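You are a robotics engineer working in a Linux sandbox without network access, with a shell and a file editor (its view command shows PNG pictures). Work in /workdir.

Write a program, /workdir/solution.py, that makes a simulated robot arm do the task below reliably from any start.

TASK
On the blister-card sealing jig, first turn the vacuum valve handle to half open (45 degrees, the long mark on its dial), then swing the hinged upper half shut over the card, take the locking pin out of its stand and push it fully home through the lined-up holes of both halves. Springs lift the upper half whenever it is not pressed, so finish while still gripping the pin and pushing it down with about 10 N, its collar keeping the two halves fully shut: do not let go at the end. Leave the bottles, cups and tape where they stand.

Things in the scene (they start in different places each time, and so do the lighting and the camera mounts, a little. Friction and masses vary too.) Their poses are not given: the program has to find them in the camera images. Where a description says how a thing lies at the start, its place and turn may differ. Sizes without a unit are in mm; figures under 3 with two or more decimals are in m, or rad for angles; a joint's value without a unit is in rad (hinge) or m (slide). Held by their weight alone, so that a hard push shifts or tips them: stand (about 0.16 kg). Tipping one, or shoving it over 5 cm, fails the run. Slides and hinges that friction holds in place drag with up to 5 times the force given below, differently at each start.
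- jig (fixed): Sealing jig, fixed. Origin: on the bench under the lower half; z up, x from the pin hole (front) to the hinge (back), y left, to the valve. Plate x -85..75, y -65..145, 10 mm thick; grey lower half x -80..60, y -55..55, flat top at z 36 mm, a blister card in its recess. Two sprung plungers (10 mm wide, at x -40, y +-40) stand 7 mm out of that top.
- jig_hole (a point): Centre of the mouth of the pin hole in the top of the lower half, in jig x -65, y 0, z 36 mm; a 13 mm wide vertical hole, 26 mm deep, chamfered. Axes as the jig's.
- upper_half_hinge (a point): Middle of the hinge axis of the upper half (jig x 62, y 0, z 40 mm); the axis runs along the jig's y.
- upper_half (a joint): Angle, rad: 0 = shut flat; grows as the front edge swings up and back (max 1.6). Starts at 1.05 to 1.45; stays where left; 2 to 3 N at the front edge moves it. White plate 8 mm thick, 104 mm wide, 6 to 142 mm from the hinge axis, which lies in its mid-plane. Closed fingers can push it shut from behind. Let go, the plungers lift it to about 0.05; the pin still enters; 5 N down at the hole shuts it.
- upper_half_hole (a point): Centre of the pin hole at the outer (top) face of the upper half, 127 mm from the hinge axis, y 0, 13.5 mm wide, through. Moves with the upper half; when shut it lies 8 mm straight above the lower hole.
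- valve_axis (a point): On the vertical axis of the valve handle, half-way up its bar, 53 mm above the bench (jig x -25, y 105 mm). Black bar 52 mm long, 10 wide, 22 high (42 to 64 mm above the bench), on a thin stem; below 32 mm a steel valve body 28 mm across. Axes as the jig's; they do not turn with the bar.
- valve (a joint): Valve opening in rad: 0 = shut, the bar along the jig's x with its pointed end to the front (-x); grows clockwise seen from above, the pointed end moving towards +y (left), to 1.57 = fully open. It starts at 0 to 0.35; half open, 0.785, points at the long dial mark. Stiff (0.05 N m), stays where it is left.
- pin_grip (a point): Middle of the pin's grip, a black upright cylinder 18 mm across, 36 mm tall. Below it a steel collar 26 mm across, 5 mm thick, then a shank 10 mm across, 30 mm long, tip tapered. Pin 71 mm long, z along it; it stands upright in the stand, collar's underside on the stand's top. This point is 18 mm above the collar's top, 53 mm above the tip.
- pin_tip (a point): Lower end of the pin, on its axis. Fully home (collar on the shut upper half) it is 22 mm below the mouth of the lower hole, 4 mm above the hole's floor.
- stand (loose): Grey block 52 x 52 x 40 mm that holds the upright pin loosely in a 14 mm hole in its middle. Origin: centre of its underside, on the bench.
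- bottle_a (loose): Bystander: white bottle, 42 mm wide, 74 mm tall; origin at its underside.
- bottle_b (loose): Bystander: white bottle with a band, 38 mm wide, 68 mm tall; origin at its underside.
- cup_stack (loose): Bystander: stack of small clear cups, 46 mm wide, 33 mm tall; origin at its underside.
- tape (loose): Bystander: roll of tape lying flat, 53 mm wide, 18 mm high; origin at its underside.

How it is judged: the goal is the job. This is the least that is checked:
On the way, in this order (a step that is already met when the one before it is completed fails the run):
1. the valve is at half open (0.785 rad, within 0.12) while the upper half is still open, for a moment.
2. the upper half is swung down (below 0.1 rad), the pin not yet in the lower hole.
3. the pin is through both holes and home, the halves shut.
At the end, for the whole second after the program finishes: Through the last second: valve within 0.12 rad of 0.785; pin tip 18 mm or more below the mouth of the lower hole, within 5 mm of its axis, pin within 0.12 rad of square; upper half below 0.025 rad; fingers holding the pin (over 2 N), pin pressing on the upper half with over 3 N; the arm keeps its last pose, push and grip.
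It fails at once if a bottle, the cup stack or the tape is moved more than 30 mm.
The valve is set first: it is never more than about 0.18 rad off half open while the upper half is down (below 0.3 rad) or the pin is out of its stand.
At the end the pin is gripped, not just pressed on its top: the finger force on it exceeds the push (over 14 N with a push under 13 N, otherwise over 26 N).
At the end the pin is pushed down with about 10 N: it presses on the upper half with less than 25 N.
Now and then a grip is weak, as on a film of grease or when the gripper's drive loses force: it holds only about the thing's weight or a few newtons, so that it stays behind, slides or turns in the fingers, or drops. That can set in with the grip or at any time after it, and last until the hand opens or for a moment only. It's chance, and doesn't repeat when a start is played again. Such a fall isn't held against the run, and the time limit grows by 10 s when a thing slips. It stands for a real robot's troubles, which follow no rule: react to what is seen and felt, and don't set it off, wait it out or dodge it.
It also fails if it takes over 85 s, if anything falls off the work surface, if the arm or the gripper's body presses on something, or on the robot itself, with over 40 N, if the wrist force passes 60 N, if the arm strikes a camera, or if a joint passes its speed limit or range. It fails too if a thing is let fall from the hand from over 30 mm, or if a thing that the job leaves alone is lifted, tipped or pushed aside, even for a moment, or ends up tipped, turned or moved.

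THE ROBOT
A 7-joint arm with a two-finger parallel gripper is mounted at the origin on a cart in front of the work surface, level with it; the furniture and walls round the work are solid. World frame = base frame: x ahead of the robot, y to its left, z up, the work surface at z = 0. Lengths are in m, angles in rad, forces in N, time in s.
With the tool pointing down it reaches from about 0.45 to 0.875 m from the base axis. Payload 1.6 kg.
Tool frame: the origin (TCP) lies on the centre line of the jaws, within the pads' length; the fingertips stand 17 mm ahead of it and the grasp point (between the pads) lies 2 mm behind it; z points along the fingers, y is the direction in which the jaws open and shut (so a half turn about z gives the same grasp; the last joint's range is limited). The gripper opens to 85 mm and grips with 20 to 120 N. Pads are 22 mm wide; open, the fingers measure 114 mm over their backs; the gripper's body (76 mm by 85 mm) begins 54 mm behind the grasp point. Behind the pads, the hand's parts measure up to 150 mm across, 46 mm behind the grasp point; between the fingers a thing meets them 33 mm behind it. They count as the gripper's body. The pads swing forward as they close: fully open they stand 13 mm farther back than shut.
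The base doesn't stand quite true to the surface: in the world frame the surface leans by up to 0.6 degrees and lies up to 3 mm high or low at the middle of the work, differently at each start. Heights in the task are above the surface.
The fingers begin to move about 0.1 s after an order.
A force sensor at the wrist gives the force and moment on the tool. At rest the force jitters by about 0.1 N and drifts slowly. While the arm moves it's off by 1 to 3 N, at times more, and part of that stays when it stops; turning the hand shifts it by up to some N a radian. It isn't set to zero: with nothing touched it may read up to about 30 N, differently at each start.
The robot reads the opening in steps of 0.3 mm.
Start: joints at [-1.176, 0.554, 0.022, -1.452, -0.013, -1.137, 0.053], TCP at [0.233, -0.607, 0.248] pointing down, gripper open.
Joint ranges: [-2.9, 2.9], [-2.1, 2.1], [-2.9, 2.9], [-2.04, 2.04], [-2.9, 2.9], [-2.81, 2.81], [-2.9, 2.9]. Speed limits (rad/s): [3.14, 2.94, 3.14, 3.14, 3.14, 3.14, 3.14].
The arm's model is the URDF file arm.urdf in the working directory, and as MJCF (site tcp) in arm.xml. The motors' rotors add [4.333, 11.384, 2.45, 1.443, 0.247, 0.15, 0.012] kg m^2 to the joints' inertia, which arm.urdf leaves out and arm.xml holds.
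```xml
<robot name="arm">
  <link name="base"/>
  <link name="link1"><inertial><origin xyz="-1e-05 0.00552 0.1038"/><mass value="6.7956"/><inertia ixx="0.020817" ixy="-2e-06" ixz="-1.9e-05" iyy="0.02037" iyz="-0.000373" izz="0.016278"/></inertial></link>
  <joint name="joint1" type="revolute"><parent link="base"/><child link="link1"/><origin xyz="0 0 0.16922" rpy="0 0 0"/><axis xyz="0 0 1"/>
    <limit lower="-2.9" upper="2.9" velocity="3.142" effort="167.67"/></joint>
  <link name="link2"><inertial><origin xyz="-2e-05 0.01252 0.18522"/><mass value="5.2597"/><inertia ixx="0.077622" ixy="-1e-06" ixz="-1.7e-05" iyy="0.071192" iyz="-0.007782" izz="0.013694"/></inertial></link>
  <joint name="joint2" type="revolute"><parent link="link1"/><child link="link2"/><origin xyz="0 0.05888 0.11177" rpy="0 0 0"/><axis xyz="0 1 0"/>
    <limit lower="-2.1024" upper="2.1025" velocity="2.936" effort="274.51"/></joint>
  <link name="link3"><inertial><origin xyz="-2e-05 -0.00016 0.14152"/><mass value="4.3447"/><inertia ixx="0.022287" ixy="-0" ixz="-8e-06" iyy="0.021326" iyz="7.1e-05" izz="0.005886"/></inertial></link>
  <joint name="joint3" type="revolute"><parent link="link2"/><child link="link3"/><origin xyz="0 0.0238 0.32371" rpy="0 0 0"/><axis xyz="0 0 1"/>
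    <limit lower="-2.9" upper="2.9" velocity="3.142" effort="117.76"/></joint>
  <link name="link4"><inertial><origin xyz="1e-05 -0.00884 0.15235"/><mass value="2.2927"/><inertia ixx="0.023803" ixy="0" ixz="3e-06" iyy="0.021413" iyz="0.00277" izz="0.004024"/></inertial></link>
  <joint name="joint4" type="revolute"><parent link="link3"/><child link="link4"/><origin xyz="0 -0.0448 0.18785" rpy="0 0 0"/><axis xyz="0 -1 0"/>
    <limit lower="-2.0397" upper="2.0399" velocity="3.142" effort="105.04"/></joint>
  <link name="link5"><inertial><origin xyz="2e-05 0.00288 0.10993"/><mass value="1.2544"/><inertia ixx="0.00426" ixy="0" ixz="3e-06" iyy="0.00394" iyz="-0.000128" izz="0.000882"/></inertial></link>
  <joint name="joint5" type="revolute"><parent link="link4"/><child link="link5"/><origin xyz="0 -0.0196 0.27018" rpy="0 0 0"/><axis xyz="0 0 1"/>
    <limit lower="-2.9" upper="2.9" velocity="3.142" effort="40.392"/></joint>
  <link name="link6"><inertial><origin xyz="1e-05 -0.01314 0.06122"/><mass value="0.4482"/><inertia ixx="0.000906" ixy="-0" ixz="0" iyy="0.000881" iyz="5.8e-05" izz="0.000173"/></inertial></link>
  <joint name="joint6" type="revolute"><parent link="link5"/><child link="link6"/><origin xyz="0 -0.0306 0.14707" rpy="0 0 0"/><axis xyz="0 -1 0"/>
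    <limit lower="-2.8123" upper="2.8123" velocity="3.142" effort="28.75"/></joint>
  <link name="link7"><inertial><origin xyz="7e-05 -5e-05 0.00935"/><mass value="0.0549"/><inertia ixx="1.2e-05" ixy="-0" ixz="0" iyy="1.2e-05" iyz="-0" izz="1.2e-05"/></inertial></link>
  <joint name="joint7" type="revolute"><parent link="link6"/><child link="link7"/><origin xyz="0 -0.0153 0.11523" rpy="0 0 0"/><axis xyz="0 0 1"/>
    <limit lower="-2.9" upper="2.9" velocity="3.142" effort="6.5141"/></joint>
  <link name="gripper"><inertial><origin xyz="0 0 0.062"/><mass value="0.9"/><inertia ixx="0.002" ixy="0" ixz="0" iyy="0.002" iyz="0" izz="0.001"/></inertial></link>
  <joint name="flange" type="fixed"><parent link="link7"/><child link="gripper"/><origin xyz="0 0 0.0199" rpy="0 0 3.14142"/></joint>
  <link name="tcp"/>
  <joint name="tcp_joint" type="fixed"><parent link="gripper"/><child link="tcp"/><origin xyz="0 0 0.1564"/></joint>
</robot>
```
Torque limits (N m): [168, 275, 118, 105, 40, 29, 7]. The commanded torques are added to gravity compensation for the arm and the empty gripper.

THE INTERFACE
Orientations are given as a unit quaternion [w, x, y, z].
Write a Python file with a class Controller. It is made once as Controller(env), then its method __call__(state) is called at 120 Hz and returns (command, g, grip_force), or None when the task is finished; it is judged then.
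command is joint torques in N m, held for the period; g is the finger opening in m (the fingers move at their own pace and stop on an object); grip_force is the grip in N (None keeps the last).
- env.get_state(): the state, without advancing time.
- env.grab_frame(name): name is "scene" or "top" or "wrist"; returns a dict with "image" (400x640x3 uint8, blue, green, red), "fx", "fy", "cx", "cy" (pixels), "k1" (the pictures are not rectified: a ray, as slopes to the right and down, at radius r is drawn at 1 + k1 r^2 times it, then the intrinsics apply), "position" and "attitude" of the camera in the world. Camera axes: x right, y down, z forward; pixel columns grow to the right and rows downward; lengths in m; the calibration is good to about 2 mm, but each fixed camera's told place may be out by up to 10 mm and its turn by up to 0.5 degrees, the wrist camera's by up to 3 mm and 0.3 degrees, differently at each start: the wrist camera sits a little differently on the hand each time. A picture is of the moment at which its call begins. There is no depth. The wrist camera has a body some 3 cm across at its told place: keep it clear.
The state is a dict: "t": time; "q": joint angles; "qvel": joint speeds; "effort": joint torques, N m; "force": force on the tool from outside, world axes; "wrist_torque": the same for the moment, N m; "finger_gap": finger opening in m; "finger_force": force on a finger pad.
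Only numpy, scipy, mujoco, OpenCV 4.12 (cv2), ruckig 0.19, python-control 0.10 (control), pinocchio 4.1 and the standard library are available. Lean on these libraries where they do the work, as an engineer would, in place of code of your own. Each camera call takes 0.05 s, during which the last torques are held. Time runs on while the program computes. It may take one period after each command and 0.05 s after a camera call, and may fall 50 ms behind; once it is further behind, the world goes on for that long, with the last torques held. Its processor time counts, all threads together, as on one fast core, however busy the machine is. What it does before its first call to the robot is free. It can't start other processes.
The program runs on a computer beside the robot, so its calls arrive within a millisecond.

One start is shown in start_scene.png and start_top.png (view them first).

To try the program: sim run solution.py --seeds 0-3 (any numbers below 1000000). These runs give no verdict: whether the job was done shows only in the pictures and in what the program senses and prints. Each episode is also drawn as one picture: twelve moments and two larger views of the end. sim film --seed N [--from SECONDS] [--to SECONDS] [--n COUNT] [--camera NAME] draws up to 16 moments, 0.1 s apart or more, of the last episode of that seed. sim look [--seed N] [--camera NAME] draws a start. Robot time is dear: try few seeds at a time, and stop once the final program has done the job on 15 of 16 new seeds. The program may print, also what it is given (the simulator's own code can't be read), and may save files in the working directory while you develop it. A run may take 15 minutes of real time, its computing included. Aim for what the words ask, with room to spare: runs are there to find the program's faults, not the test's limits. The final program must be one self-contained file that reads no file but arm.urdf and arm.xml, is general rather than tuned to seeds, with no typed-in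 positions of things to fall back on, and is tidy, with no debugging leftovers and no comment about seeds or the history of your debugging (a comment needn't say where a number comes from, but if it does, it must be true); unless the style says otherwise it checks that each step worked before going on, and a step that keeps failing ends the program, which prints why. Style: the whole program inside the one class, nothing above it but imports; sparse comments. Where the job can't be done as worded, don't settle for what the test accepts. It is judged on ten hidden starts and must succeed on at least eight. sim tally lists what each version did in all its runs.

View /workdir/start_scene.png

View /workdir/start_top.png

```bash
cd /workdir; ls -la; cat arm.xml; sim --help; nproc; python -V
```

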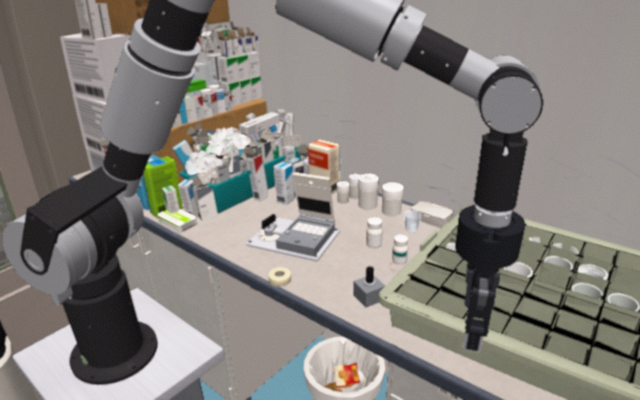

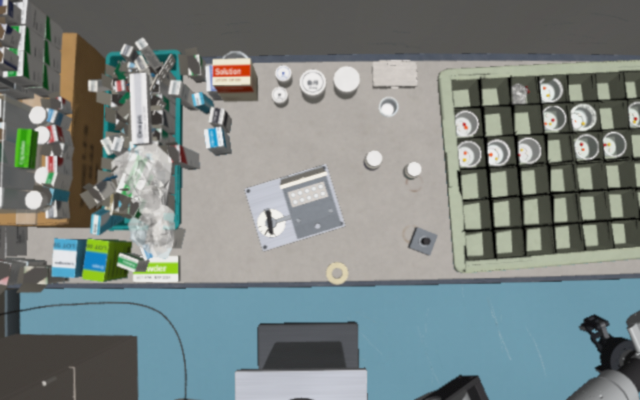

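```text
total 704
drwxr-xr-x  3 agent agent   4096 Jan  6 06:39 .
drwxr-xr-x 23 root  root    4096 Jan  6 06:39 ..
-rw-r--r--  1 agent agent   3477 Jan  1  1970 arm.urdf
-rw-r--r--  1 agent agent   2410 Jan  1  1970 arm.xml
drwxr-xr-x  2 agent agent   4096 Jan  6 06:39 pics
-rw-r--r--  1 agent agent 404927 Jan  1  1970 start_scene.png
-rw-r--r--  1 agent agent 293853 Jan  1  1970 start_top.png
<mujoco model="arm">
  <compiler angle="radian" eulerseq="XYZ"/>
  <worldbody>
    <body name="link1" pos="0 0 0.16922" euler="0 0 0">
      <joint name="joint1" axis="0 0 1" range="-2.9 2.9" armature="4.33"/>
      <inertial pos="-1e-05 0.00552 0.1038" mass="6.7956" fullinertia="0.020817 0.02037 0.016278 -2e-06 -1.9e-05 -0.000373"/>
      <body name="link2" pos="0 0.05888 0.11177" euler="0 0 0">
        <joint name="joint2" axis="0 1 0" range="-2.1024 2.1025" armature="11.4"/>
        <inertial pos="-2e-05 0.01252 0.18522" mass="5.2597" fullinertia="0.077622 0.071192 0.013694 -1e-06 -1.7e-05 -0.007782"/>
        <body name="link3" pos="0 0.0238 0.32371" euler="0 0 0">
          <joint name="joint3" axis="0 0 1" range="-2.9 2.9" armature="2.45"/>
          <inertial pos="-2e-05 -0.00016 0.14152" mass="4.3447" fullinertia="0.022287 0.021326 0.005886 -0 -8e-06 7.1e-05"/>
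          <body name="link4" pos="0 -0.0448 0.18785" euler="0 0 0">
            <joint name="joint4" axis="0 -1 0" range="-2.0397 2.0399" armature="1.44"/>
            <inertial pos="1e-05 -0.00884 0.15235" mass="2.2927" fullinertia="0.023803 0.021413 0.004024 0 3e-06 0.00277"/>
            <body name="link5" pos="0 -0.0196 0.27018" euler="0 0 0">
              <joint name="joint5" axis="0 0 1" range="-2.9 2.9" armature="0.247"/>
              <inertial pos="2e-05 0.00288 0.10993" mass="1.2544" fullinertia="0.00426 0.00394 0.000882 0 3e-06 -0.000128"/>
              <body name="link6" pos="0 -0.0306 0.14707" euler="0 0 0">
                <joint name="joint6" axis="0 -1 0" range="-2.8123 2.8123" armature="0.15"/>
                <inertial pos="1e-05 -0.01314 0.06122" mass="0.4482" fullinertia="0.000906 0.000881 0.000173 -0 0 5.8e-05"/>
                <body name="link7" pos="0 -0.0153 0.11523" euler="0 0 0">
                  <joint name="joint7" axis="0 0 1" range="-2.9 2.9" armature="0.0121"/>
                  <inertial pos="7e-05 -5e-05 0.00935" mass="0.0549" fullinertia="1.2e-05 1.2e-05 1.2e-05 -0 0 -0"/>
                  <body name="gripper" pos="0 0 0.0199" euler="0 0 3.14142">
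                    <inertial pos="0 0 0.062" mass="0.9" diaginertia="0.002 0.002 0.001"/>
                    <site name="tcp" pos="0 0 0.1564"/>
                  </body>
                </body>
              </body>
            </body>
          </body>
        </body>
      </body>
    </body>
  </worldbody>
</mujoco>usage: sim [-h] {run,look,film,tally} ...

positional arguments:
  {run,look,film,tally}

options:
  -h, --help            show this help message and exit
4
Python 3.13.15
```

```bash
cd /workdir; for c in run look film tally; do sim $c --help; done; ls pics; sim tally
```

```bash
cd /workdir; for s in 1 2 3 4 5 6; do sim look --seed $s --camera top; done; sim look --seed 1 --camera wrist; ls pics
```

```text
usage: sim run [-h] [--seeds SEEDS] [--film] program

positional arguments:
  program

options:
  -h, --help     show this help message and exit
  --seeds SEEDS
  --film
usage: sim look [-h] [--seed SEED] [--camera CAMERA]

options:
  -h, --help       show this help message and exit
  --seed SEED
  --camera CAMERA
usage: sim film [-h] [--seed SEED] [--from START] [--to STOP] [--n N]
                [--camera CAMERA]

options:
  -h, --help       show this help message and exit
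  --seed SEED
  --from START
  --to STOP
  --n N
  --camera CAMERA
usage: sim tally [-h] [program]

positional arguments:
  program

options:
  -h, --help  show this help message and exit
no runs yet
```

```text
picture: /workdir/pics/look_1.png
picture: /workdir/pics/look_2.png
picture: /workdir/pics/look_3.png
picture: /workdir/pics/look_4.png
picture: /workdir/pics/look_5.png
picture: /workdir/pics/look_6.png
picture: /workdir/pics/look_7.png
look_1.png
look_2.png
look_3.png
look_4.png
look_5.png
look_6.png
look_7.png
```

```bash
cd /workdir; python -c "
import cv2,numpy as np
im=[cv2.imread(f'pics/look_{i}.png') for i in range(1,8)]
print([i.shape for i in im])
cv2.imwrite('m.png',np.vstack([np.hstack(im[i:i+2]) for i in (0,2,4)]))"
```

View /workdir/m.png

View /workdir/pics/look_7.png

```text
[(400, 640, 3), (400, 640, 3), (400, 640, 3), (400, 640, 3), (400, 640, 3), (400, 640, 3), (400, 640, 3)]
```

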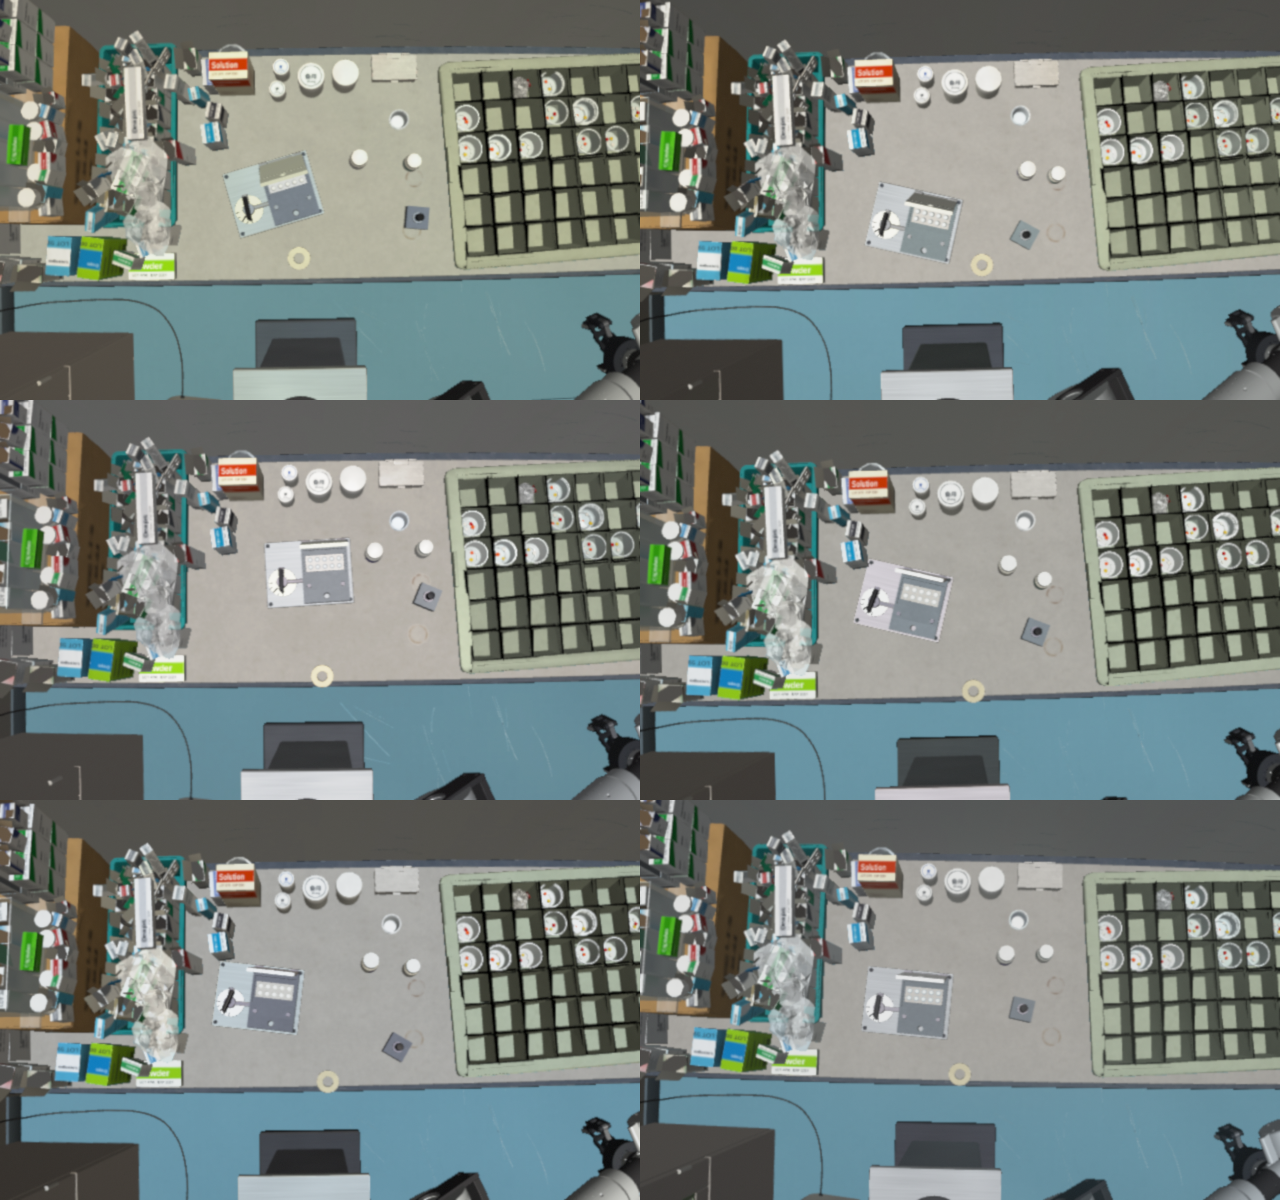

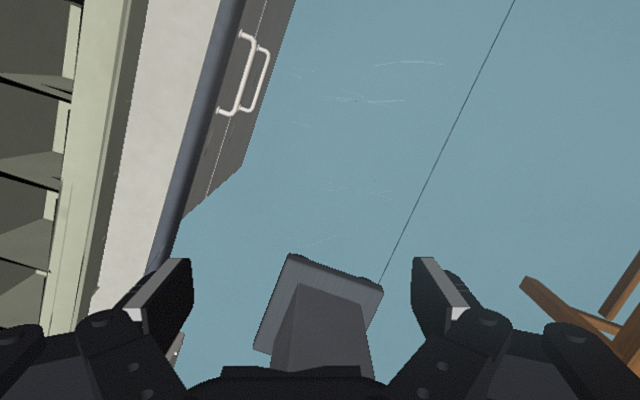

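```bash
cd /workdir; mkdir -p dev data; cat > dev/p0.py <<'E'
import numpy as np, pickle, mujoco
class Controller:
    def __init__(s, env):
        s.env=env
        st=env.get_state(); print(st)
        fr={n:env.grab_frame(n) for n in ('top','scene','wrist')}
        for n,f in fr.items(): print(n,{k:v for k,v in f.items() if k!='image'})
        pickle.dump((st,fr),open('data/p0.pkl','wb'))
        print(env.get_state())
    def __call__(s,st): return None
E
sim run dev/p0.py --seeds 1
python - <<'E'
import pickle,mujoco,numpy as np
from scipy.spatial.transform import Rotation as R
np.set_printoptions(precision=4,suppress=True)
st,fr=pickle.load(open('data/p0.pkl','rb'))
m=mujoco.MjModel.from_xml_path('arm.xml');d=mujoco.MjData(m);d.qpos[:]=st['q'];mujoco.mj_forward(m,d)
p=d.site_xpos[0];Rt=d.site_xmat[0].reshape(3,3);print(p,Rt)
f=fr['wrist'];Rc=R.from_quat(f['attitude'],scalar_first=True).as_matrix()
print(Rt.T@(f['position']-p));print(Rt.T@Rc)
for n in ('top','scene'):print(R.from_quat(fr[n]['attitude'],scalar_first=True).as_matrix())
E
```

```text
seed 1: ran (1.45 s)
  peaks (forces smoothed over 0.04 s; joint_speed as a share of its limit): {'wrist_N': 0.02, 'joint_speed': 0.0}
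  printed:
    {'t': 0.0, 'q': array([-1.17581371,  0.55436942,  0.02246063, -1.4525244 , -0.0129249 ,
           -1.13656961,  0.05279883]), 'qvel': array([-1.03918785e-03, -5.54105775e-05,  1.30215264e-03,  1.00457162e-03,
            7.23022012e-04,  9.46928586e-04,  5.30560120e-04]), 'effort': array([ 2.63476530e-01, -4.10171570e+01, -1.49419551e+00,  1.27218567e+01,
           -4.74099019e-01,  1.49705899e-02,  5.02504019e-02]), 'force': array([ 1.35716265, -8.80827152, -3.97524207]), 'wrist_torque': array([ 0.02600456, -0.01401415,  0.01501654]), 'finger_force': 0.0, 'finger_gap': 0.08539999999999999}
    top {'fx': 595.7070881190224, 'fy': 595.7070881190224, 'cx': 323.101843893802, 'cy': 192.5143676788336, 'k1': -0.12300653183045385, 'position': array([ 0.47396012, -0.04549895,  1.42325611]), 'attitude': array([ 0.0202311 , -0.7000276 ,  0.71345852, -0.02300003])}
    scene {'fx': 466.37156250923715, 'fy': 466.37156250923715, 'cx': 320.6753537805215, 'cy': 203.24516044859962, 'k1': -0.09891843288341969, 'position': array([-0.23655523, -0.73971614,  0.64580824]), 'attitude': array([-0.48077926,  0.76603896, -0.36414502,  0.22233763])}
    wrist {'fx': 362.46974712166343, 'fy': 362.46974712166343, 'cx': 316.5119764207402, 'cy': 197.0106840108882, 'k1': 0.026325980448082167, 'position': array([ 0.25375396, -0.67074232,  0.37296052]), 'attitude': array([-0.02510485, -0.18077   ,  0.97402141,  0.1340681 ])}
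    {'t': 0.15, 'q': array([-1.17581505,  0.55436831,  0.02245968, -1.45252073, -0.01291974,
           -1.13656863,  0.05280043]), 'qvel': array([ 0.00041814,  0.00114692,  0.00082859, -0.00019306,  0.00028587,
            0.0006346 ,  0.00024385]), 'effort': array([ 3.04473684e-01, -4.10746828e+01, -1.53011315e+00,  1.24777248e+01,
           -4.59005165e-01,  2.60033834e-02,  4.24518904e-02]), 'force': array([ 1.40370753, -8.80993416, -3.97639145]), 'wrist_torque': array([ 0.0161021 , -0.01393178,  0.0074198 ]), 'finger_force': 0.0, 'finger_gap': 0.08539999999999999}
1 run
[ 0.233  -0.6063  0.2474] [[ 0.3587 -0.9334 -0.0006]
 [-0.9334 -0.3587  0.0016]
 [-0.0017 -0.     -1.    ]]
[ 0.0674  0.0037 -0.1256]
[[ 0.0002 -0.9633 -0.2686]
 [ 1.      0.      0.0005]
 [-0.0005 -0.2686  0.9633]]
[[-0.0191 -0.998   0.0611]
 [-0.9998  0.0189 -0.0045]
 [ 0.0033 -0.0611 -0.9981]]
[[ 0.6359 -0.3441  0.6908]
 [-0.7717 -0.2725  0.5747]
 [-0.0095 -0.8985 -0.4388]]
```

```bash
cd /workdir; cat > dev/kin.py <<'E'
import mujoco,numpy as np
from scipy.spatial.transform import Rotation as R
np.set_printoptions(precision=3,suppress=True,linewidth=160)
m=mujoco.MjModel.from_xml_path('arm.xml');d=mujoco.MjData(m)
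def fk(q):
    d.qpos[:]=q;mujoco.mj_kinematics(m,d);mujoco.mj_comPos(m,d)
    J=np.zeros((6,7));mujoco.mj_jacSite(m,d,J[:3],J[3:],0)
    return d.site_xpos[0].copy(),d.site_xmat[0].reshape(3,3).copy(),J
def down(h): return R.from_euler('z',h).as_matrix()@np.diag([1,-1,-1.])
def ik(p,Rm,q3,h):
    q=np.array([np.arctan2(p[1],p[0])-q3*.6,.5,q3,-1.7,0,-1,0.]);q[6]=np.arctan2(p[1],p[0])-h
    f=[0,1,3,4,5,6]
    for i in range(100):
        a,b,J=fk(q);e=np.r_[p-a,R.from_matrix(Rm@b.T).as_rotvec()]
        s=np.linalg.solve(J[:,f],e);q[f]+=s*min(1,.3/abs(s).max()) if abs(s).max()>0 else 0
    return q
if __name__=='__main__':
  for p in ([.47,.1,.055],[.47,.1,.15],[.45,.05,.25],[.47,0,.07],[.43,-.2,.07]):
    print(p)
    for q3 in (-.9,-.6,-.3,0,.3,.6,.9): print(ik(np.array(p),down(np.pi),q3,np.pi), d.xpos[4])
E
python dev/kin.py
python - <<'E'
import cv2,numpy as np
im=[cv2.imread(f'/workdir/pics/look_{i}.png') for i in range(1,7)]
c=[cv2.resize(i[130:290,200:460],None,fx=3,fy=3,interpolation=cv2.INTER_CUBIC) for i in im]
cv2.imwrite('/workdir/m.png',np.vstack([np.hstack(c[i:i+2]) for i in (0,2,4)]))
E
```

View /workdir/m.png

```text
[0.47, 0.1, 0.055]
[ 0.827  0.956 -0.9   -1.854  0.999 -0.865 -3.732] [0.229 0.33  0.605]
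[ 0.678  0.774 -0.6   -1.907  0.683 -0.675 -3.485] [0.236 0.249 0.664]
[ 0.487  0.65  -0.3   -1.979  0.343 -0.561 -3.189] [0.246 0.175 0.696]
[ 0.267  0.572  0.    -2.062  0.    -0.508 -2.874] [0.257 0.11  0.711]
[ 0.031  0.533  0.3   -2.145 -0.316 -0.504 -2.571] [0.27  0.048 0.715]
[-0.207  0.533  0.6   -2.219 -0.585 -0.546 -2.301] [ 0.285 -0.013  0.709]
[-0.433  0.58   0.9   -2.278 -0.802 -0.639 -2.07 ] [ 0.304 -0.08   0.69 ]
[0.47, 0.1, 0.15]
[ 0.857  0.754 -0.9   -1.819  0.728 -0.938 -3.513] [0.171 0.281 0.678]
[ 0.7    0.587 -0.6   -1.873  0.443 -0.817 -3.273] [0.171 0.204 0.721]
[ 0.497  0.474 -0.3   -1.938  0.198 -0.757 -3.058] [0.176 0.141 0.742]
[ 0.267  0.403  0.    -2.006  0.    -0.733 -2.874] [0.183 0.089 0.752]
[ 0.028  0.361  0.3   -2.072 -0.158 -0.729 -2.714] [0.192 0.045 0.755]
[-0.211  0.346  0.6   -2.134 -0.288 -0.739 -2.565] [0.203 0.003 0.754]
[-0.441  0.359  0.9   -2.189 -0.408 -0.766 -2.413] [ 0.216 -0.041  0.748]
[0.45, 0.05, 0.25]
[ 0.827  0.52  -0.9   -1.802  0.466 -1.048 -3.391] [0.111 0.202 0.742]
[ 0.648  0.374 -0.6   -1.852  0.25  -0.99  -3.199] [0.103 0.135 0.766]
[ 0.421  0.28  -0.3   -1.907  0.099 -0.969 -3.065] [0.101 0.089 0.776]
[ 0.172  0.217  0.    -1.964  0.    -0.961 -2.97 ] [0.102 0.056 0.781]
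[-0.087  0.172  0.3   -2.02  -0.062 -0.957 -2.897] [0.104 0.031 0.783]
[-0.346  0.141  0.6   -2.072 -0.097 -0.955 -2.836] [0.106 0.01  0.784]
[-0.601  0.119  0.9   -2.117 -0.114 -0.954 -2.78 ] [ 0.11  -0.009  0.785]
[0.47, 0, 0.07]
[ 0.629  0.912 -0.9   -1.877  0.958 -0.859 -3.918] [0.277 0.27  0.622]
[ 0.477  0.731 -0.6   -1.931  0.643 -0.679 -3.664] [0.266 0.189 0.679]
[ 0.282  0.608 -0.3   -2.002  0.316 -0.575 -3.376] [0.259 0.117 0.708]
[ 0.059  0.531  0.    -2.083 -0.    -0.528 -3.083] [0.256 0.053 0.722]
[-0.179  0.492  0.3   -2.163 -0.283 -0.523 -2.807] [ 0.256 -0.006  0.726]
[-0.417  0.488  0.6   -2.234 -0.525 -0.557 -2.558] [ 0.258 -0.064  0.721]
[-0.644  0.527  0.9   -2.293 -0.728 -0.633 -2.335] [ 0.263 -0.129  0.706]
[0.43, -0.2, 0.07]
[ 0.191  0.916 -0.9   -1.867  0.956 -0.864 -4.349] [0.367 0.127 0.62 ]
[ 0.039  0.736 -0.6   -1.921  0.642 -0.685 -4.096] [0.322 0.058 0.677]
[-0.155  0.613 -0.3   -1.992  0.315 -0.581 -3.81 ] [ 0.286 -0.004  0.707]
[-0.377  0.536  0.    -2.072  0.    -0.533 -3.518] [ 0.257 -0.061  0.721]
[-0.614  0.497  0.3   -2.152 -0.283 -0.529 -3.244] [ 0.232 -0.115  0.724]
[-0.852  0.493  0.6   -2.224 -0.525 -0.563 -2.996] [ 0.209 -0.169  0.72 ]
[-1.079  0.533  0.9   -2.283 -0.728 -0.64  -2.773] [ 0.185 -0.23   0.704]
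```

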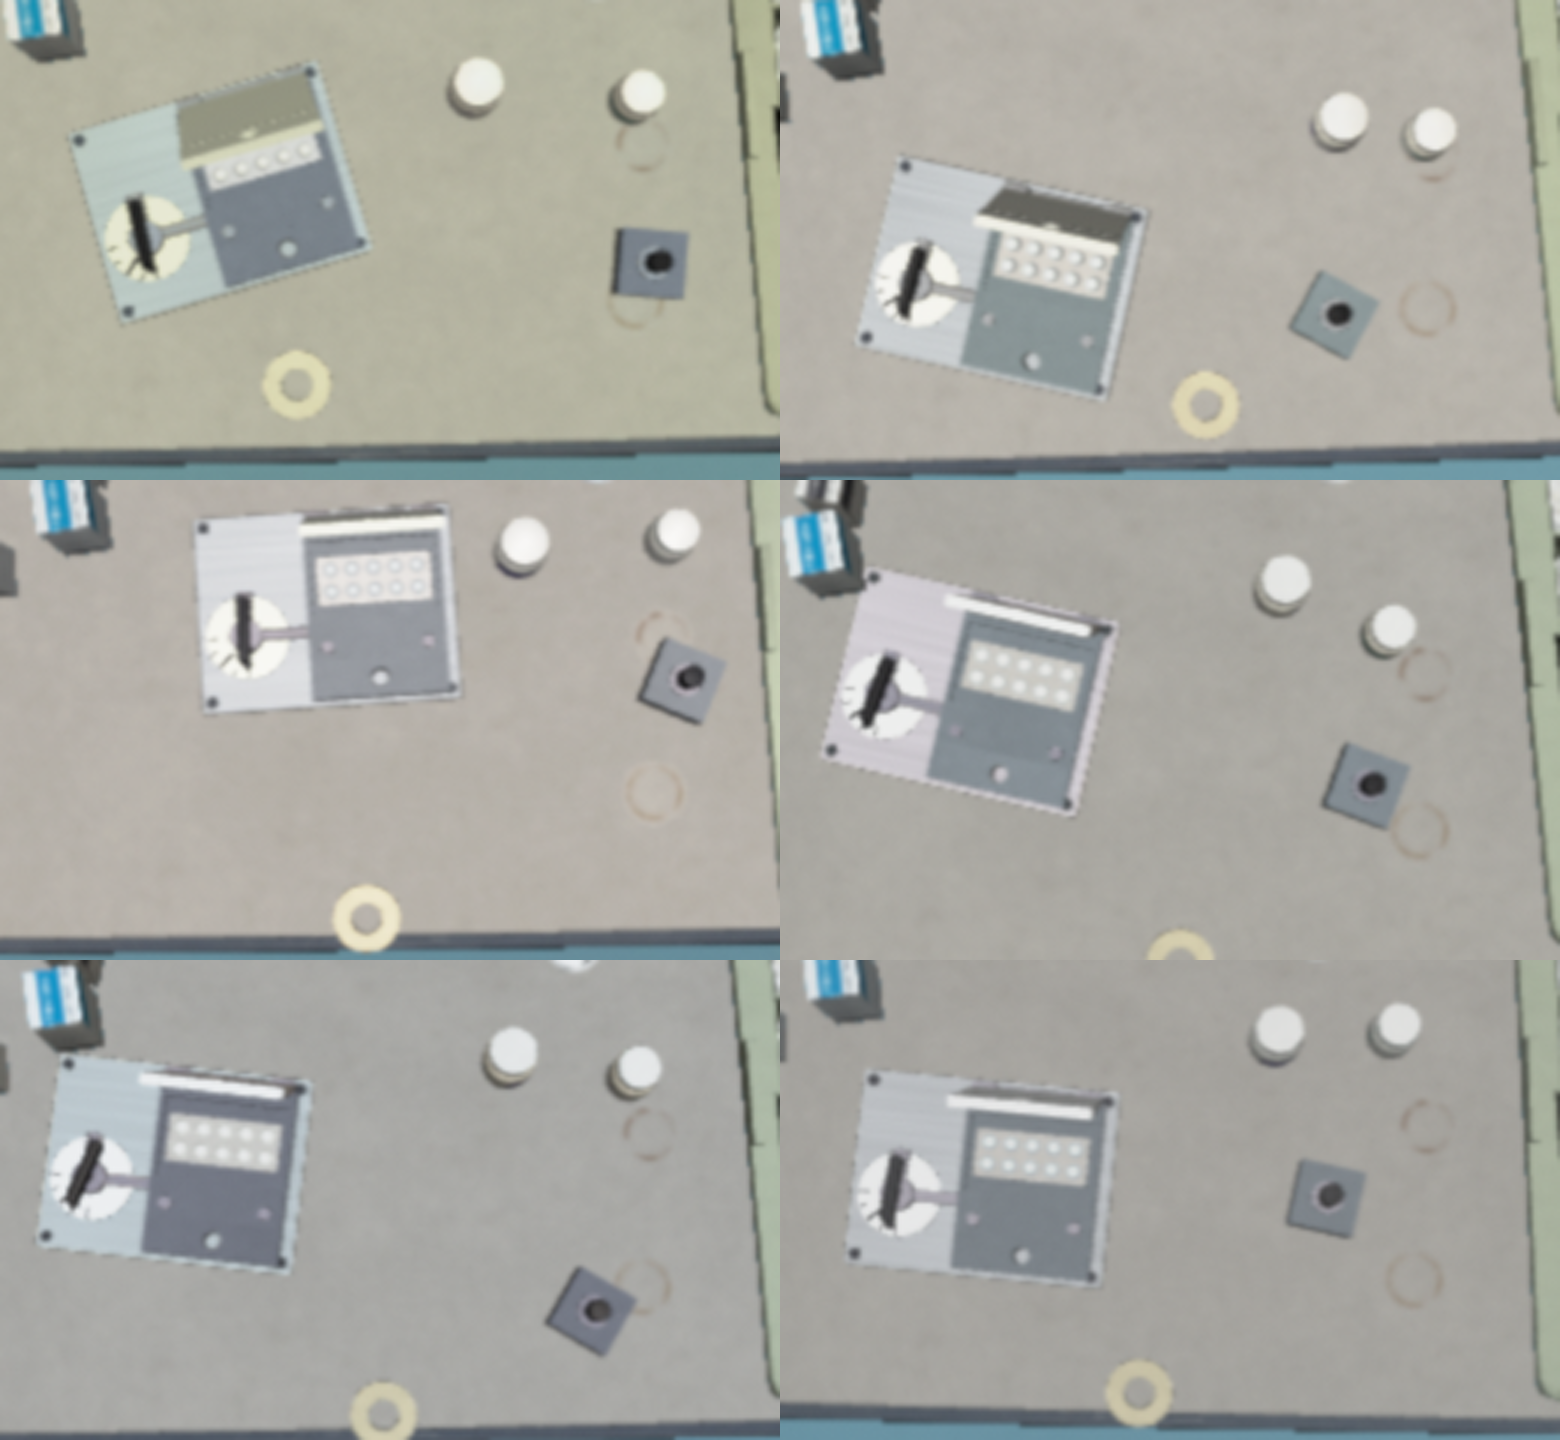

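```bash
cd /workdir; mkdir -p data/top; for s in $(seq 1 40); do f=$(sim look --seed $s --camera top | awk '{print $2}'); mv $f data/top/$s.png; done
cat > dev/coarse.py <<'E'
import cv2,numpy as np,pickle,time
from scipy.spatial.transform import Rotation as R
st,fr=pickle.load(open('data/p0.pkl','rb'));f=fr['top']
def proj(f,P):
    c=(P-f['position'])@R.from_quat(f['attitude'],scalar_first=True).as_matrix()
    s=c[...,:2]/c[...,2:];s=s*(1+f['k1']*(s**2).sum(-1,keepdims=True))
    return s*[f['fx'],f['fy']]+[f['cx'],f['cy']]
res=.002
X,Y=np.meshgrid(np.arange(.3,.9,res),np.arange(-.45,.45,res),indexing='ij')
uv=proj(f,np.dstack([X,Y,0*X+.035])).astype(np.float32)
def jig(yaw):
    a=np.arange(-.17,.1701,res);x,y=np.meshgrid(a,a,indexing='ij');c,s=np.cos(yaw),np.sin(yaw);x,y=(c*x+s*y)*1e3,(-s*x+c*y)*1e3
    t=np.full(x.shape,.6,np.float32)
    t[(x>-85)&(x<75)&(y>-65)&(y<145)]=.75
    t[(x>-80)&(x<60)&(abs(y)<55)]=.45
    t[(x>0)&(x<40)&(abs(y)<45)]=.75
    t[np.hypot(x+25,y-105)<34]=.95
    t[(abs(x+25)<26)&(abs(y-105)<6)]=.1
    return cv2.GaussianBlur(t,(0,0),1.5)
out=[]
for k in range(1,41):
    im=cv2.imread(f'data/top/{k}.png');g=cv2.remap(cv2.cvtColor(im,6),uv,None,1).astype(np.float32)/255
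    best=[]
    for yaw in np.arange(-.6,.61,.05):
        T=jig(yaw)[85-50:85+50,85-40:85+80]
        r=cv2.matchTemplate(g,T,cv2.TM_CCOEFF_NORMED);i,j=np.unravel_index(r.argmax(),r.shape);best.append((r.max(),X[i+50,0],Y[0,j+40],yaw))
    b=max(best)
    bs=[]
    for yaw in np.arange(0,1.57,.2):
        a=np.arange(-.04,.0401,res);x,y=np.meshgrid(a,a,indexing='ij');c,s=np.cos(yaw),np.sin(yaw);x,y=(c*x+s*y)*1e3,(-s*x+c*y)*1e3
        t=np.full(x.shape,.62,np.float32);t[(abs(x)<26)&(abs(y)<26)]=.42;t[np.hypot(x,y)<10]=.12
        r=cv2.matchTemplate(g,cv2.GaussianBlur(t,(0,0),1.2),cv2.TM_CCOEFF_NORMED);i,j=np.unravel_index(r.argmax(),r.shape);bs.append((r.max(),X[i+20,0],Y[0,j+20],yaw))
    s_=max(bs);c,s=np.cos(b[3]),np.sin(b[3])
    row=np.r_[b,s_,np.hypot(b[1]-.065*c,b[2]-.065*s),np.hypot(b[1]-.025*c-.105*s,b[2]-.025*s+.105*c),np.hypot(*s_[1:3])];out.append(row);print(k,row.round(3))
print(np.min(out,0).round(3),np.max(out,0).round(3))
E
python dev/coarse.py
```

```text
1 [ 0.79   0.57   0.028  0.2    0.825  0.498 -0.268  1.4    0.507  0.54
  0.566]
2 [ 0.762  0.49   0.028 -0.25   0.884  0.458 -0.194  1.     0.429  0.51
  0.497]
3 [ 0.77   0.608 -0.058  0.     0.722  0.544 -0.292  1.2    0.546  0.585
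  0.617]
4 [ 0.785  0.536  0.054 -0.3    0.852  0.464 -0.218  1.2    0.48   0.567
  0.513]
5 [ 0.772  0.544  0.064 -0.2    0.904  0.43  -0.22   1.     0.486  0.567
  0.483]
6 [ 0.76   0.532  0.042 -0.2    0.892  0.518 -0.188  1.4    0.472  0.549
  0.551]
7 [ 0.844  0.6    0.026 -0.2    0.829  0.514 -0.234  0.4    0.538  0.611
  0.565]
8 [ 0.821  0.502  0.032  0.15   0.797  0.496 -0.268  1.4    0.438  0.48
  0.564]
9 [ 0.714  0.622 -0.072  0.     0.799  0.562 -0.268  0.4    0.562  0.598
  0.623]
10 [ 0.811  0.514  0.01  -0.2    0.857  0.426 -0.248  0.4    0.451  0.524
  0.493]
11 [ 0.712  0.47  -0.046 -0.35   0.813  0.394 -0.27   1.2    0.41   0.486
  0.478]
12 [ 0.768  0.472  0.02  -0.25   0.775  0.4   -0.282  1.     0.411  0.491
  0.489]
13 [ 0.717  0.578  0.06  -0.15   0.905  0.45  -0.19   1.     0.518  0.593
  0.488]
14 [ 0.838  0.6   -0.052  0.2    0.744  0.534 -0.292  0.2    0.54   0.557
  0.609]
15 [ 0.797  0.55   0.06  -0.3    0.826  0.48  -0.252  1.4    0.494  0.582
  0.542]
16 [ 0.787  0.584 -0.01  -0.15   0.78   0.53  -0.292  0.4    0.52   0.583
  0.605]
17 [ 0.771  0.504  0.05  -0.15   0.856  0.398 -0.192  0.2    0.444  0.519
  0.442]
18 [ 0.716  0.612 -0.046 -0.25   0.718  0.6   -0.306  0.     0.55   0.617
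  0.674]
19 [ 0.795  0.502 -0.008 -0.3    0.809  0.44  -0.278  0.2    0.44   0.519
  0.52 ]
20 [ 0.644  0.476  0.07  -0.05   0.848  0.43  -0.216  0.6    0.418  0.489
  0.481]
21 [ 0.767  0.54   0.06  -0.3    0.942  0.466 -0.16   1.     0.484  0.572
  0.493]
22 [ 0.784  0.544 -0.1    0.05   0.764  0.484 -0.286  0.4    0.49   0.514
  0.562]
23 [ 0.727  0.558  0.072 -0.3    0.899  0.494 -0.164  1.2    0.504  0.593
  0.521]
24 [ 0.74   0.608 -0.054 -0.05   0.763  0.564 -0.294  1.     0.545  0.591
  0.636]
25 [ 0.706  0.598 -0.038 -0.2    0.767  0.51  -0.268  0.4    0.535  0.598
  0.576]
26 [ 0.764  0.456  0.054  0.1    0.946  0.426 -0.176  1.2    0.394  0.449
  0.461]
27 [ 0.685  0.534  0.076 -0.25   0.924  0.506 -0.138  1.2    0.48   0.566
  0.524]
28 [ 0.747  0.552  0.094 -0.4    0.871  0.432 -0.21   0.6    0.506  0.604
  0.48 ]
29 [ 0.832  0.498  0.072 -0.2    0.867  0.43  -0.22   1.4    0.443  0.526
  0.483]
30 [ 0.756  0.48  -0.028 -0.05   0.828  0.468 -0.244  1.     0.416  0.467
  0.528]
31 [ 0.763  0.494 -0.018 -0.15   0.748  0.426 -0.266  1.2    0.43   0.493
  0.502]
32 [ 0.78   0.59  -0.034 -0.15   0.745  0.57  -0.254  0.2    0.526  0.586
  0.624]
33 [ 0.771  0.546 -0.05  -0.25   0.719  0.504 -0.32   0.2    0.484  0.551
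  0.597]
34 [ 0.756  0.494  0.032  0.1    0.882  0.466 -0.232  0.4    0.43   0.478
  0.521]
35 [ 0.834  0.512 -0.01   0.2    0.779  0.424 -0.296  0.4    0.449  0.475
  0.517]
36 [ 0.824  0.506 -0.058 -0.1    0.802  0.484 -0.302  0.4    0.444  0.494
  0.57 ]
37 [ 0.746  0.558 -0.022  0.     0.788  0.462 -0.286  1.     0.493  0.539
  0.543]
38 [ 0.688  0.546 -0.038  0.05   0.722  0.516 -0.312  0.     0.483  0.52
  0.603]
39 [ 0.839  0.56  -0.068 -0.15   0.803  0.51  -0.302  1.2    0.499  0.552
  0.593]
40 [ 0.787  0.544  0.04  -0.35   0.901  0.48  -0.2    1.4    0.487  0.576
  0.52 ]
[ 0.644  0.456 -0.1   -0.4    0.718  0.394 -0.32   0.     0.394  0.449
  0.442] [ 0.844  0.622  0.094  0.2    0.946  0.6   -0.138  1.4    0.562  0.617
  0.674]
```

```bash
cd /workdir; cat > dev/kin2.py <<'E'
from kin import *
def ik2(p,Rm,q3,flip,h):
    a=np.arctan2(p[1],p[0])
    q=np.array([a-q3*.7,.7,q3,-1.8,-q3,-.8,a-h+q3])
    if flip: q[4]-=np.pi*np.sign(-q3);q[5]*=-1;q[6]+=np.pi
    f=[0,1,3,4,5,6]
    for i in range(100):
        a,b,J=fk(q);e=np.r_[p-a,R.from_matrix(Rm@b.T).as_rotvec()]
        s=np.linalg.solve(J[:,f],e);q[f]+=s*min(1,.3/(abs(s).max()+1e-12))
    return q
for flip in (0,1):
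 for r,z in ((.44,.06),(.44,.22),(.63,.06),(.63,.22),(.68,.2),(.40,.065)):
  print(flip,r,z)
  for q3 in (-1.2,-.9,-.6): print(ik2(np.array([r*.98,r*.2,z]),down(2.75),q3,flip,2.75), d.xpos[4])
print('lean')
for r,z in ((.38,.065),(.38,.15),(.44,.065),(.68,.065),(.68,.15)):
  for q3 in (-.6,-.3,0):
    print(r,z,ik2(np.array([r,0,z]),R.from_euler('y',.35).as_matrix()@down(0),q3,0,0), d.xpos[4])
E
PYTHONPATH=dev python dev/kin2.py
```

```text
0 0.44 0.06
[ 0.94   1.163 -1.2   -1.922  1.279 -1.105 -3.585] [0.213 0.405 0.522]
[ 0.846  0.904 -0.9   -1.953  1.005 -0.818 -3.387] [0.211 0.321 0.625]
[ 0.69   0.72  -0.6   -2.006  0.688 -0.626 -3.123] [0.216 0.238 0.682]
0 0.44 0.22
[ 1.019  0.775 -1.2   -1.823  0.804 -1.133 -3.218] [0.115 0.314 0.676]
[ 0.921  0.548 -0.9   -1.864  0.514 -0.98  -2.955] [0.1   0.222 0.736]
[ 0.741  0.396 -0.6   -1.916  0.279 -0.912 -2.746] [0.098 0.151 0.763]
0 0.63 0.06
[ 0.765  1.295 -1.2   -1.42   1.226 -1.262 -3.298] [0.301 0.381 0.461]
[ 0.702  1.099 -0.9   -1.452  0.933 -1.052 -3.158] [0.3   0.326 0.545]
[ 0.587  0.939 -0.6   -1.504  0.623 -0.896 -2.969] [0.306 0.259 0.603]
0 0.63 0.22
[ 0.763  1.05  -1.2   -1.323  0.965 -1.387 -3.152] [0.26  0.34  0.572]
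[ 0.704  0.871 -0.9   -1.359  0.688 -1.235 -2.992] [0.246 0.281 0.637]
[ 0.591  0.727 -0.6   -1.41   0.427 -1.136 -2.821] [0.241 0.217 0.68 ]
0 0.68 0.2
[ 0.697  1.132 -1.2   -1.188  1.022 -1.424 -3.116] [0.299 0.337 0.536]
[ 0.648  0.969 -0.9   -1.222  0.74  -1.278 -2.979] [0.287 0.286 0.599]
[ 0.551  0.832 -0.6   -1.273  0.469 -1.175 -2.824] [0.284 0.228 0.644]
0 0.4 0.065
[ 0.971  1.12  -1.2   -2.018  1.279 -1.067 -3.635] [0.195 0.403 0.541]
[ 0.873  0.851 -0.9   -2.048  1.009 -0.77  -3.421] [0.19  0.312 0.645]
[ 0.709  0.665 -0.6   -2.101  0.691 -0.578 -3.141] [0.195 0.227 0.699]
1 0.44 0.06
[ 0.916  1.102 -1.2   -2.129 -1.821  1.031 -0.662] [0.214 0.387 0.55 ]
[ 0.767  0.828 -0.9   -2.137 -2.084  0.724 -0.473] [0.216 0.284 0.653]
[ 0.546  0.657 -0.6   -2.15  -2.414  0.545 -0.21 ] [0.226 0.191 0.702]
1 0.44 0.22
[ 0.946  0.655 -1.2   -1.963 -2.422  1.039 -0.195] [0.109 0.265 0.712]
[ 0.778  0.465 -0.9   -1.961 -2.688  0.93   0.042] [0.102 0.178 0.754]
[ 0.556  0.349 -0.6   -1.976 -2.891  0.89   0.216] [0.104 0.119 0.77 ]
1 0.63 0.06
[ 0.745  1.245 -1.2   -1.622 -1.9    1.203 -0.362] [0.302 0.368 0.484]
[ 0.642  1.034 -0.9   -1.626 -2.191  0.975 -0.205] [0.305 0.296 0.573]
[ 0.484  0.883 -0.6   -1.634 -2.507  0.828  0.005] [0.314 0.217 0.625]
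1 0.63 0.22
[ 0.726  0.975 -1.2   -1.492 -2.218  1.313 -0.173] [0.255 0.315 0.603]
[ 0.625  0.799 -0.9   -1.491 -2.486  1.171  0.005] [0.246 0.245 0.663]
[ 0.474  0.675 -0.6   -1.501 -2.733  1.093  0.179] [0.246 0.178 0.696]
1 0.68 0.2
[ 0.666  1.068 -1.2   -1.366 -2.152  1.357 -0.147] [0.295 0.317 0.564]
[ 0.579  0.902 -0.9   -1.364 -2.426  1.213  0.012] [0.288 0.254 0.626]
[ 0.447  0.78  -0.6   -1.372 -2.687  1.128  0.179] [0.288 0.189 0.663]
1 0.4 0.065
[ 0.944  1.053 -1.2   -2.224 -1.815  0.987 -0.715] [0.195 0.382 0.571]
[ 0.786  0.771 -0.9   -2.233 -2.072  0.672 -0.517] [0.195 0.273 0.672]
[ 0.551  0.6   -0.6   -2.246 -2.406  0.495 -0.244] [0.204 0.179 0.717]
lean
0.38 0.065 [ 0.477  0.796 -0.6   -1.928  0.495 -0.956 -0.424] [0.288 0.2   0.657]
0.38 0.065 [ 0.28   0.666 -0.3   -1.993  0.244 -0.876 -0.183] [0.283 0.123 0.691]
0.38 0.065 [ 0.058  0.586  0.    -2.063  0.026 -0.842  0.037] [0.28  0.054 0.707]
0.38 0.15 [ 0.491  0.621 -0.6   -1.899  0.347 -1.103 -0.296] [0.223 0.171 0.712]
0.38 0.15 [ 0.286  0.504 -0.3   -1.957  0.163 -1.059 -0.109] [0.215 0.105 0.735]
0.38 0.15 [ 0.058  0.431  0.    -2.019  0.023 -1.042  0.043] [0.211 0.05  0.746]
0.44 0.065 [ 0.445  0.859 -0.6   -1.772  0.492 -1.048 -0.4  ] [0.315 0.201 0.634]
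0.44 0.065 [ 0.261  0.731 -0.3   -1.837  0.242 -0.967 -0.175] [0.31  0.124 0.671]
0.44 0.065 [ 0.051  0.652  0.    -1.907  0.022 -0.933  0.035] [0.308 0.054 0.688]
0.68 0.065 [ 0.273  1.165 -0.6   -1.014  0.516 -1.458 -0.261] [0.431 0.168 0.506]
0.68 0.065 [ 0.169  1.062 -0.3   -1.075  0.256 -1.391 -0.119] [0.427 0.113 0.542]
0.68 0.065 [ 0.035  0.988  0.    -1.147  0.012 -1.356  0.031] [0.426 0.053 0.562]
0.68 0.15 [ 0.267  1.071 -0.6   -0.974  0.468 -1.574 -0.236] [0.409 0.159 0.548]
0.68 0.15 [ 0.166  0.972 -0.3   -1.034  0.23  -1.518 -0.104] [0.403 0.108 0.58 ]
0.68 0.15 [ 0.035  0.9    0.    -1.102  0.012 -1.489  0.032] [0.399 0.052 0.599]
```

```bash
cd /workdir; cat > dev/p1.py <<'E'
import numpy as np, cv2, mujoco, pickle, time
from scipy.spatial.transform import Rotation as Rot
class Controller:
    DT=1/120
    def __init__(s, env):
        s.env=env
        s.m=mujoco.MjModel.from_xml_path('arm.xml'); s.m.opt.gravity[:]=0; s.d=mujoco.MjData(s.m)
        s.st=env.get_state(); s.q=s.st['q'].copy(); s.qd=np.zeros(7); s.qp=s.q.copy(); s.I=np.zeros(7); s.g=.085
        s.log=[]; s.frames=[]; s.gen=s.run()
    def __call__(s,st):
        s.st=st
        try: next(s.gen)
        except StopIteration:
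            pickle.dump((s.frames,s.log),open('data/p1_%d.pkl'%(s.key),'wb')); return None
        qd=(s.q-s.qp)/s.DT; qdd=np.clip((qd-s.qd)/s.DT,-15,15); s.qd=qd
        e=s.qp-st['q']; s.qp=s.q.copy()
        d=s.d; d.qpos[:]=st['q']; d.qvel[:]=st['qvel']; mujoco.mj_forward(s.m,d)
        M=np.zeros((7,7)); mujoco.mj_fullM(s.m,M,d.qM) if hasattr(d,'qM') else mujoco.mj_fullM(s.m,d,M)
        w=np.array([30,30,30,30,40,40,50.])
        s.I+=e*s.DT*5
        tau=M@(qdd+w*w*(e+s.I)+1.6*w*(qd-.5*qdd*s.DT-st['qvel']))+d.qfrc_bias
        s.log.append(np.r_[st['t'],st['q'],e,tau,st['qvel'],st['force'],st['wrist_torque'],st['finger_gap'],st['finger_force']])
        return tau,s.g,40
    def fk(s,q):
        m,d=s.m,s.d
        d.qpos[:]=q;mujoco.mj_kinematics(m,d);mujoco.mj_comPos(m,d)
        J=np.zeros((6,7));mujoco.mj_jacSite(m,d,J[:3],J[3:],0)
        return d.site_xpos[0].copy(),d.site_xmat[0].reshape(3,3).copy(),J
    def ik(s,p,h,lean=0,q3=-.6):
        a=np.arctan2(p[1],p[0]); R=Rot.from_euler('ZY',[h,lean]).as_matrix()@np.diag([1,-1,-1.])
        q=np.array([a-q3*.7,.7,q3,-1.8,-q3*.7,-.9,a-h+q3*.6]);f=[0,1,3,4,5,6]
        for i in range(30):
            a,b,J=s.fk(q);e=np.r_[p-a,Rot.from_matrix(R@b.T).as_rotvec()]
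            x=np.linalg.solve(J[:,f],e);q[f]+=x*min(1,.3/(abs(x).max()+1e-12))
        print(q.round(2)); assert abs(q[3])<2.01 and abs(q[6])<2.86
        return q
    def mj(s,q):
        q0=s.q.copy(); T=max(.7,abs(q-q0).max()*1.875/1.8); n=int(T/s.DT)
        for i in range(1,n+1):
            u=i/n; s.q=q0+(q-q0)*u**3*(10-15*u+6*u*u); yield
    def shot(s,name):
        for i in range(25): yield
        s.frames.append((name,s.st,s.env.grab_frame('wrist')))
        yield
    def run(s):
        f=s.env.grab_frame('top'); s.frames.append(('top',s.st,f)); s.key=int(f['fx']*100)%1000
        yield
        s.frames.append(('scene',s.st,s.env.grab_frame('scene')))
        yield
        j=s.coarse(f); print(s.key,j)
        (x,y,yaw),(sx,sy)=j
        Rj=Rot.from_euler('z',yaw).as_matrix(); J=lambda *p:np.array([x,y,0])+Rj@np.array(p)
        a=np.arctan2(sy,sx)
        yield from s.mj(s.ik(np.array([sx,sy,.24]),a,.35)); yield from s.shot('s0')
        yield from s.mj(s.ik(np.array([sx,sy,.13])+.03*np.array([np.cos(a),np.sin(a),0]),a,.35)); yield from s.shot('s1')
        yield from s.mj(s.ik(np.array([sx,sy,.24]),a,.35))
        yield from s.mj(s.ik(J(-.04,.04,.24),yaw,0)); yield from s.shot('j0')
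        yield from s.mj(s.ik(J(-.04,.0,.24),yaw+1.3,0)); yield from s.shot('j1')
        yield from s.mj(s.ik(J(-.025,.06,.24),2.3,0)); yield from s.shot('j2')
        yield from s.mj(s.ik(J(-.025,.105,.24),2.3,0))
        yield from s.mj(s.ik(J(-.035,.115,.12),2.3,0)); yield from s.shot('v')
        s.g=0
        for i in range(120): yield
        yield from s.shot('vc')
    def coarse(s,f):
        res=.002
        X,Y=np.meshgrid(np.arange(.3,.9,res),np.arange(-.45,.45,res),indexing='ij')
        c=(np.dstack([X,Y,0*X+.035])-f['position'])@Rot.from_quat(f['attitude'],scalar_first=True).as_matrix()
        u=c[...,:2]/c[...,2:];u=u*(1+f['k1']*(u**2).sum(-1,keepdims=True))
        uv=(u*[f['fx'],f['fy']]+[f['cx'],f['cy']]).astype(np.float32)
        g=cv2.remap(cv2.cvtColor(f['image'],6),uv,None,1).astype(np.float32)/255
        best=[];bs=[]
        for yaw in np.arange(-.6,.61,.05):
            x,y=np.meshgrid(np.arange(-50,50)*2.,np.arange(-40,80)*2.,indexing='ij');c,n=np.cos(yaw),np.sin(yaw);x,y=(c*x+n*y),(-n*x+c*y)
            t=np.full(x.shape,.6,np.float32)
            t[(x>-85)&(x<75)&(y>-65)&(y<145)]=.75
            t[(x>-80)&(x<60)&(abs(y)<55)]=.45
            t[(x>0)&(x<40)&(abs(y)<45)]=.75
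            t[np.hypot(x+25,y-105)<34]=.95
            t[(abs(x+25)<26)&(abs(y-105)<6)]=.1
            r=cv2.matchTemplate(g,cv2.GaussianBlur(t,(0,0),1.5),cv2.TM_CCOEFF_NORMED);i,j=np.unravel_index(r.argmax(),r.shape);best.append((r.max(),X[i+50,0],Y[0,j+40],yaw))
        for yaw in np.arange(0,1.57,.2):
            a=np.arange(-20,21)*2.;x,y=np.meshgrid(a,a,indexing='ij');c,n=np.cos(yaw),np.sin(yaw);x,y=(c*x+n*y),(-n*x+c*y)
            t=np.full(x.shape,.62,np.float32);t[(abs(x)<26)&(abs(y)<26)]=.42;t[np.hypot(x,y)<10]=.12
            r=cv2.matchTemplate(g,cv2.GaussianBlur(t,(0,0),1.2),cv2.TM_CCOEFF_NORMED);i,j=np.unravel_index(r.argmax(),r.shape);bs.append((r.max(),X[i+20,0],Y[0,j+20],yaw))
        return max(best)[1:],max(bs)[1:3]
E
python -c "
import mujoco;print(mujoco.__version__, mujoco.mj_fullM.__doc__)"
sim run dev/p1.py --seeds 1; ls data pics
```

```text
3.10.0 mj_fullM(m: mujoco._structs.MjModel, d: mujoco._structs.MjData, dst: typing.Annotated[numpy.typing.NDArray[numpy.float64], "[m, n]", "flags.writeable", "flags.c_contiguous"]) -> None

Convert sparse inertia matrix into full (i.e. dense) matrix.

seed 1: stopped at 0.05 s: the program stopped with an error, or used up its computing time (0.05 s)
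  peaks (forces smoothed over 0.04 s; joint_speed as a share of its limit): {'wrist_N': 0.01, 'joint_speed': 0.0}
  printed:
    Traceback (most recent call last):
      File "/workdir/dev/p1.py", line 18, in __call__
        M=np.zeros((7,7)); mujoco.mj_fullM(s.m,M,d.qM) if hasattr(d,'qM') else mujoco.mj_fullM(s.m,d,M)
                           ~~~~~~~~~~~~~~~^^^^^^^^^^^^
    TypeError: mj_fullM(): incompatible function arguments. The following argument types are supported:
        1. (m: mujoco._structs.MjModel, d: mujoco._structs.MjData, dst: typing.Annotated[numpy.typing.NDArray[numpy.float64], "[m, n]", "flags.writeable", "flags.c_contiguous"]) -> None
    
    Invoked with: <mujoco._structs.MjModel object at 0x7f6b5c34efb0>, array([[0., 0., 0., 0., 0., 0., 0.],
           [0., 0., 0., 0., 0., 0., 0.],
           [0., 0., 0., 0., 0., 0., 0.],
           [0., 0., 0., 0., 0., 0., 0.],
           [0., 0., 0., 0., 0., 0., 0.],
           [0., 0., 0., 0., 0., 0., 0.],
           [0., 0., 0., 0., 0., 0., 0.]]), array([ 6.23279456e+00,  1.45195610e+01, -2.43660685e-01,  3.08840852e+00,
            1.59424863e-01,  9.14915504e-01,  2.05856661e+00,  6.49742295e-03,
           -6.14673842e-01, -1.30779327e-03,  2.84241422e-01, -3.02818693e-02,
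            9.89386810e-02,  3.25052186e-02,  1.22823878e-01,  1.90399075e-01,
           -4.08720607e-03,  7.74366314e-02,  2.08702649e-02,  1.44535799e-02,
            7.24162460e-03,  1.31120004e-02, -3.16229274e-07,  4.26256802e-04,
            1.10812344e-05, -8.59692023e-04, -2.89553236e-07, -1.00950152e-03])
1 run
data:
p0.pkl
top

pics:
look_1.png
look_2.png
look_3.png
look_4.png
look_5.png
look_6.png
look_7.png
```

```bash
cd /workdir; sed -i "s/mujoco.mj_fullM(s.m,M,d.qM) if hasattr(d,'qM') else //" dev/p1.py; sim run dev/p1.py --seeds 1; ls data pics
```

```text
seed 1: ran (11.16 s, 0.1 s of it while the program computed)
  peaks (forces smoothed over 0.04 s; joint_speed as a share of its limit): {'wrist_N': 3.48, 'joint_speed': 0.58}
  printed:
    570 ((np.float64(0.5700000000000003), np.float64(0.028000000000000413), np.float64(0.20000000000000073)), (np.float64(0.49600000000000016), np.float64(-0.26799999999999985)))
    [-0.13  0.78 -0.6  -1.31  0.35 -1.52 -0.25]
    [-0.15  0.96 -0.6  -1.3   0.45 -1.39 -0.29]
    [-0.13  0.78 -0.6  -1.31  0.35 -1.52 -0.25]
    [ 0.59  0.52 -0.6  -1.68  0.33 -1.04 -0.32]
    [ 0.51  0.53 -0.6  -1.67  0.34 -1.05 -1.7 ]
    [ 0.61  0.55 -0.6  -1.64  0.34 -1.06 -2.39]
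    [ 0.7   0.55 -0.6  -1.64  0.34 -1.06 -2.31]
    [ 0.71  0.71 -0.6  -1.76  0.52 -0.83 -2.44]
seed 1 drawn, picture: /workdir/pics/film_3_1.png
1 run
data:
p0.pkl
p1_570.pkl
top

pics:
film_3_1.png
look_1.png
look_2.png
look_3.png
look_4.png
look_5.png
look_6.png
look_7.png
```

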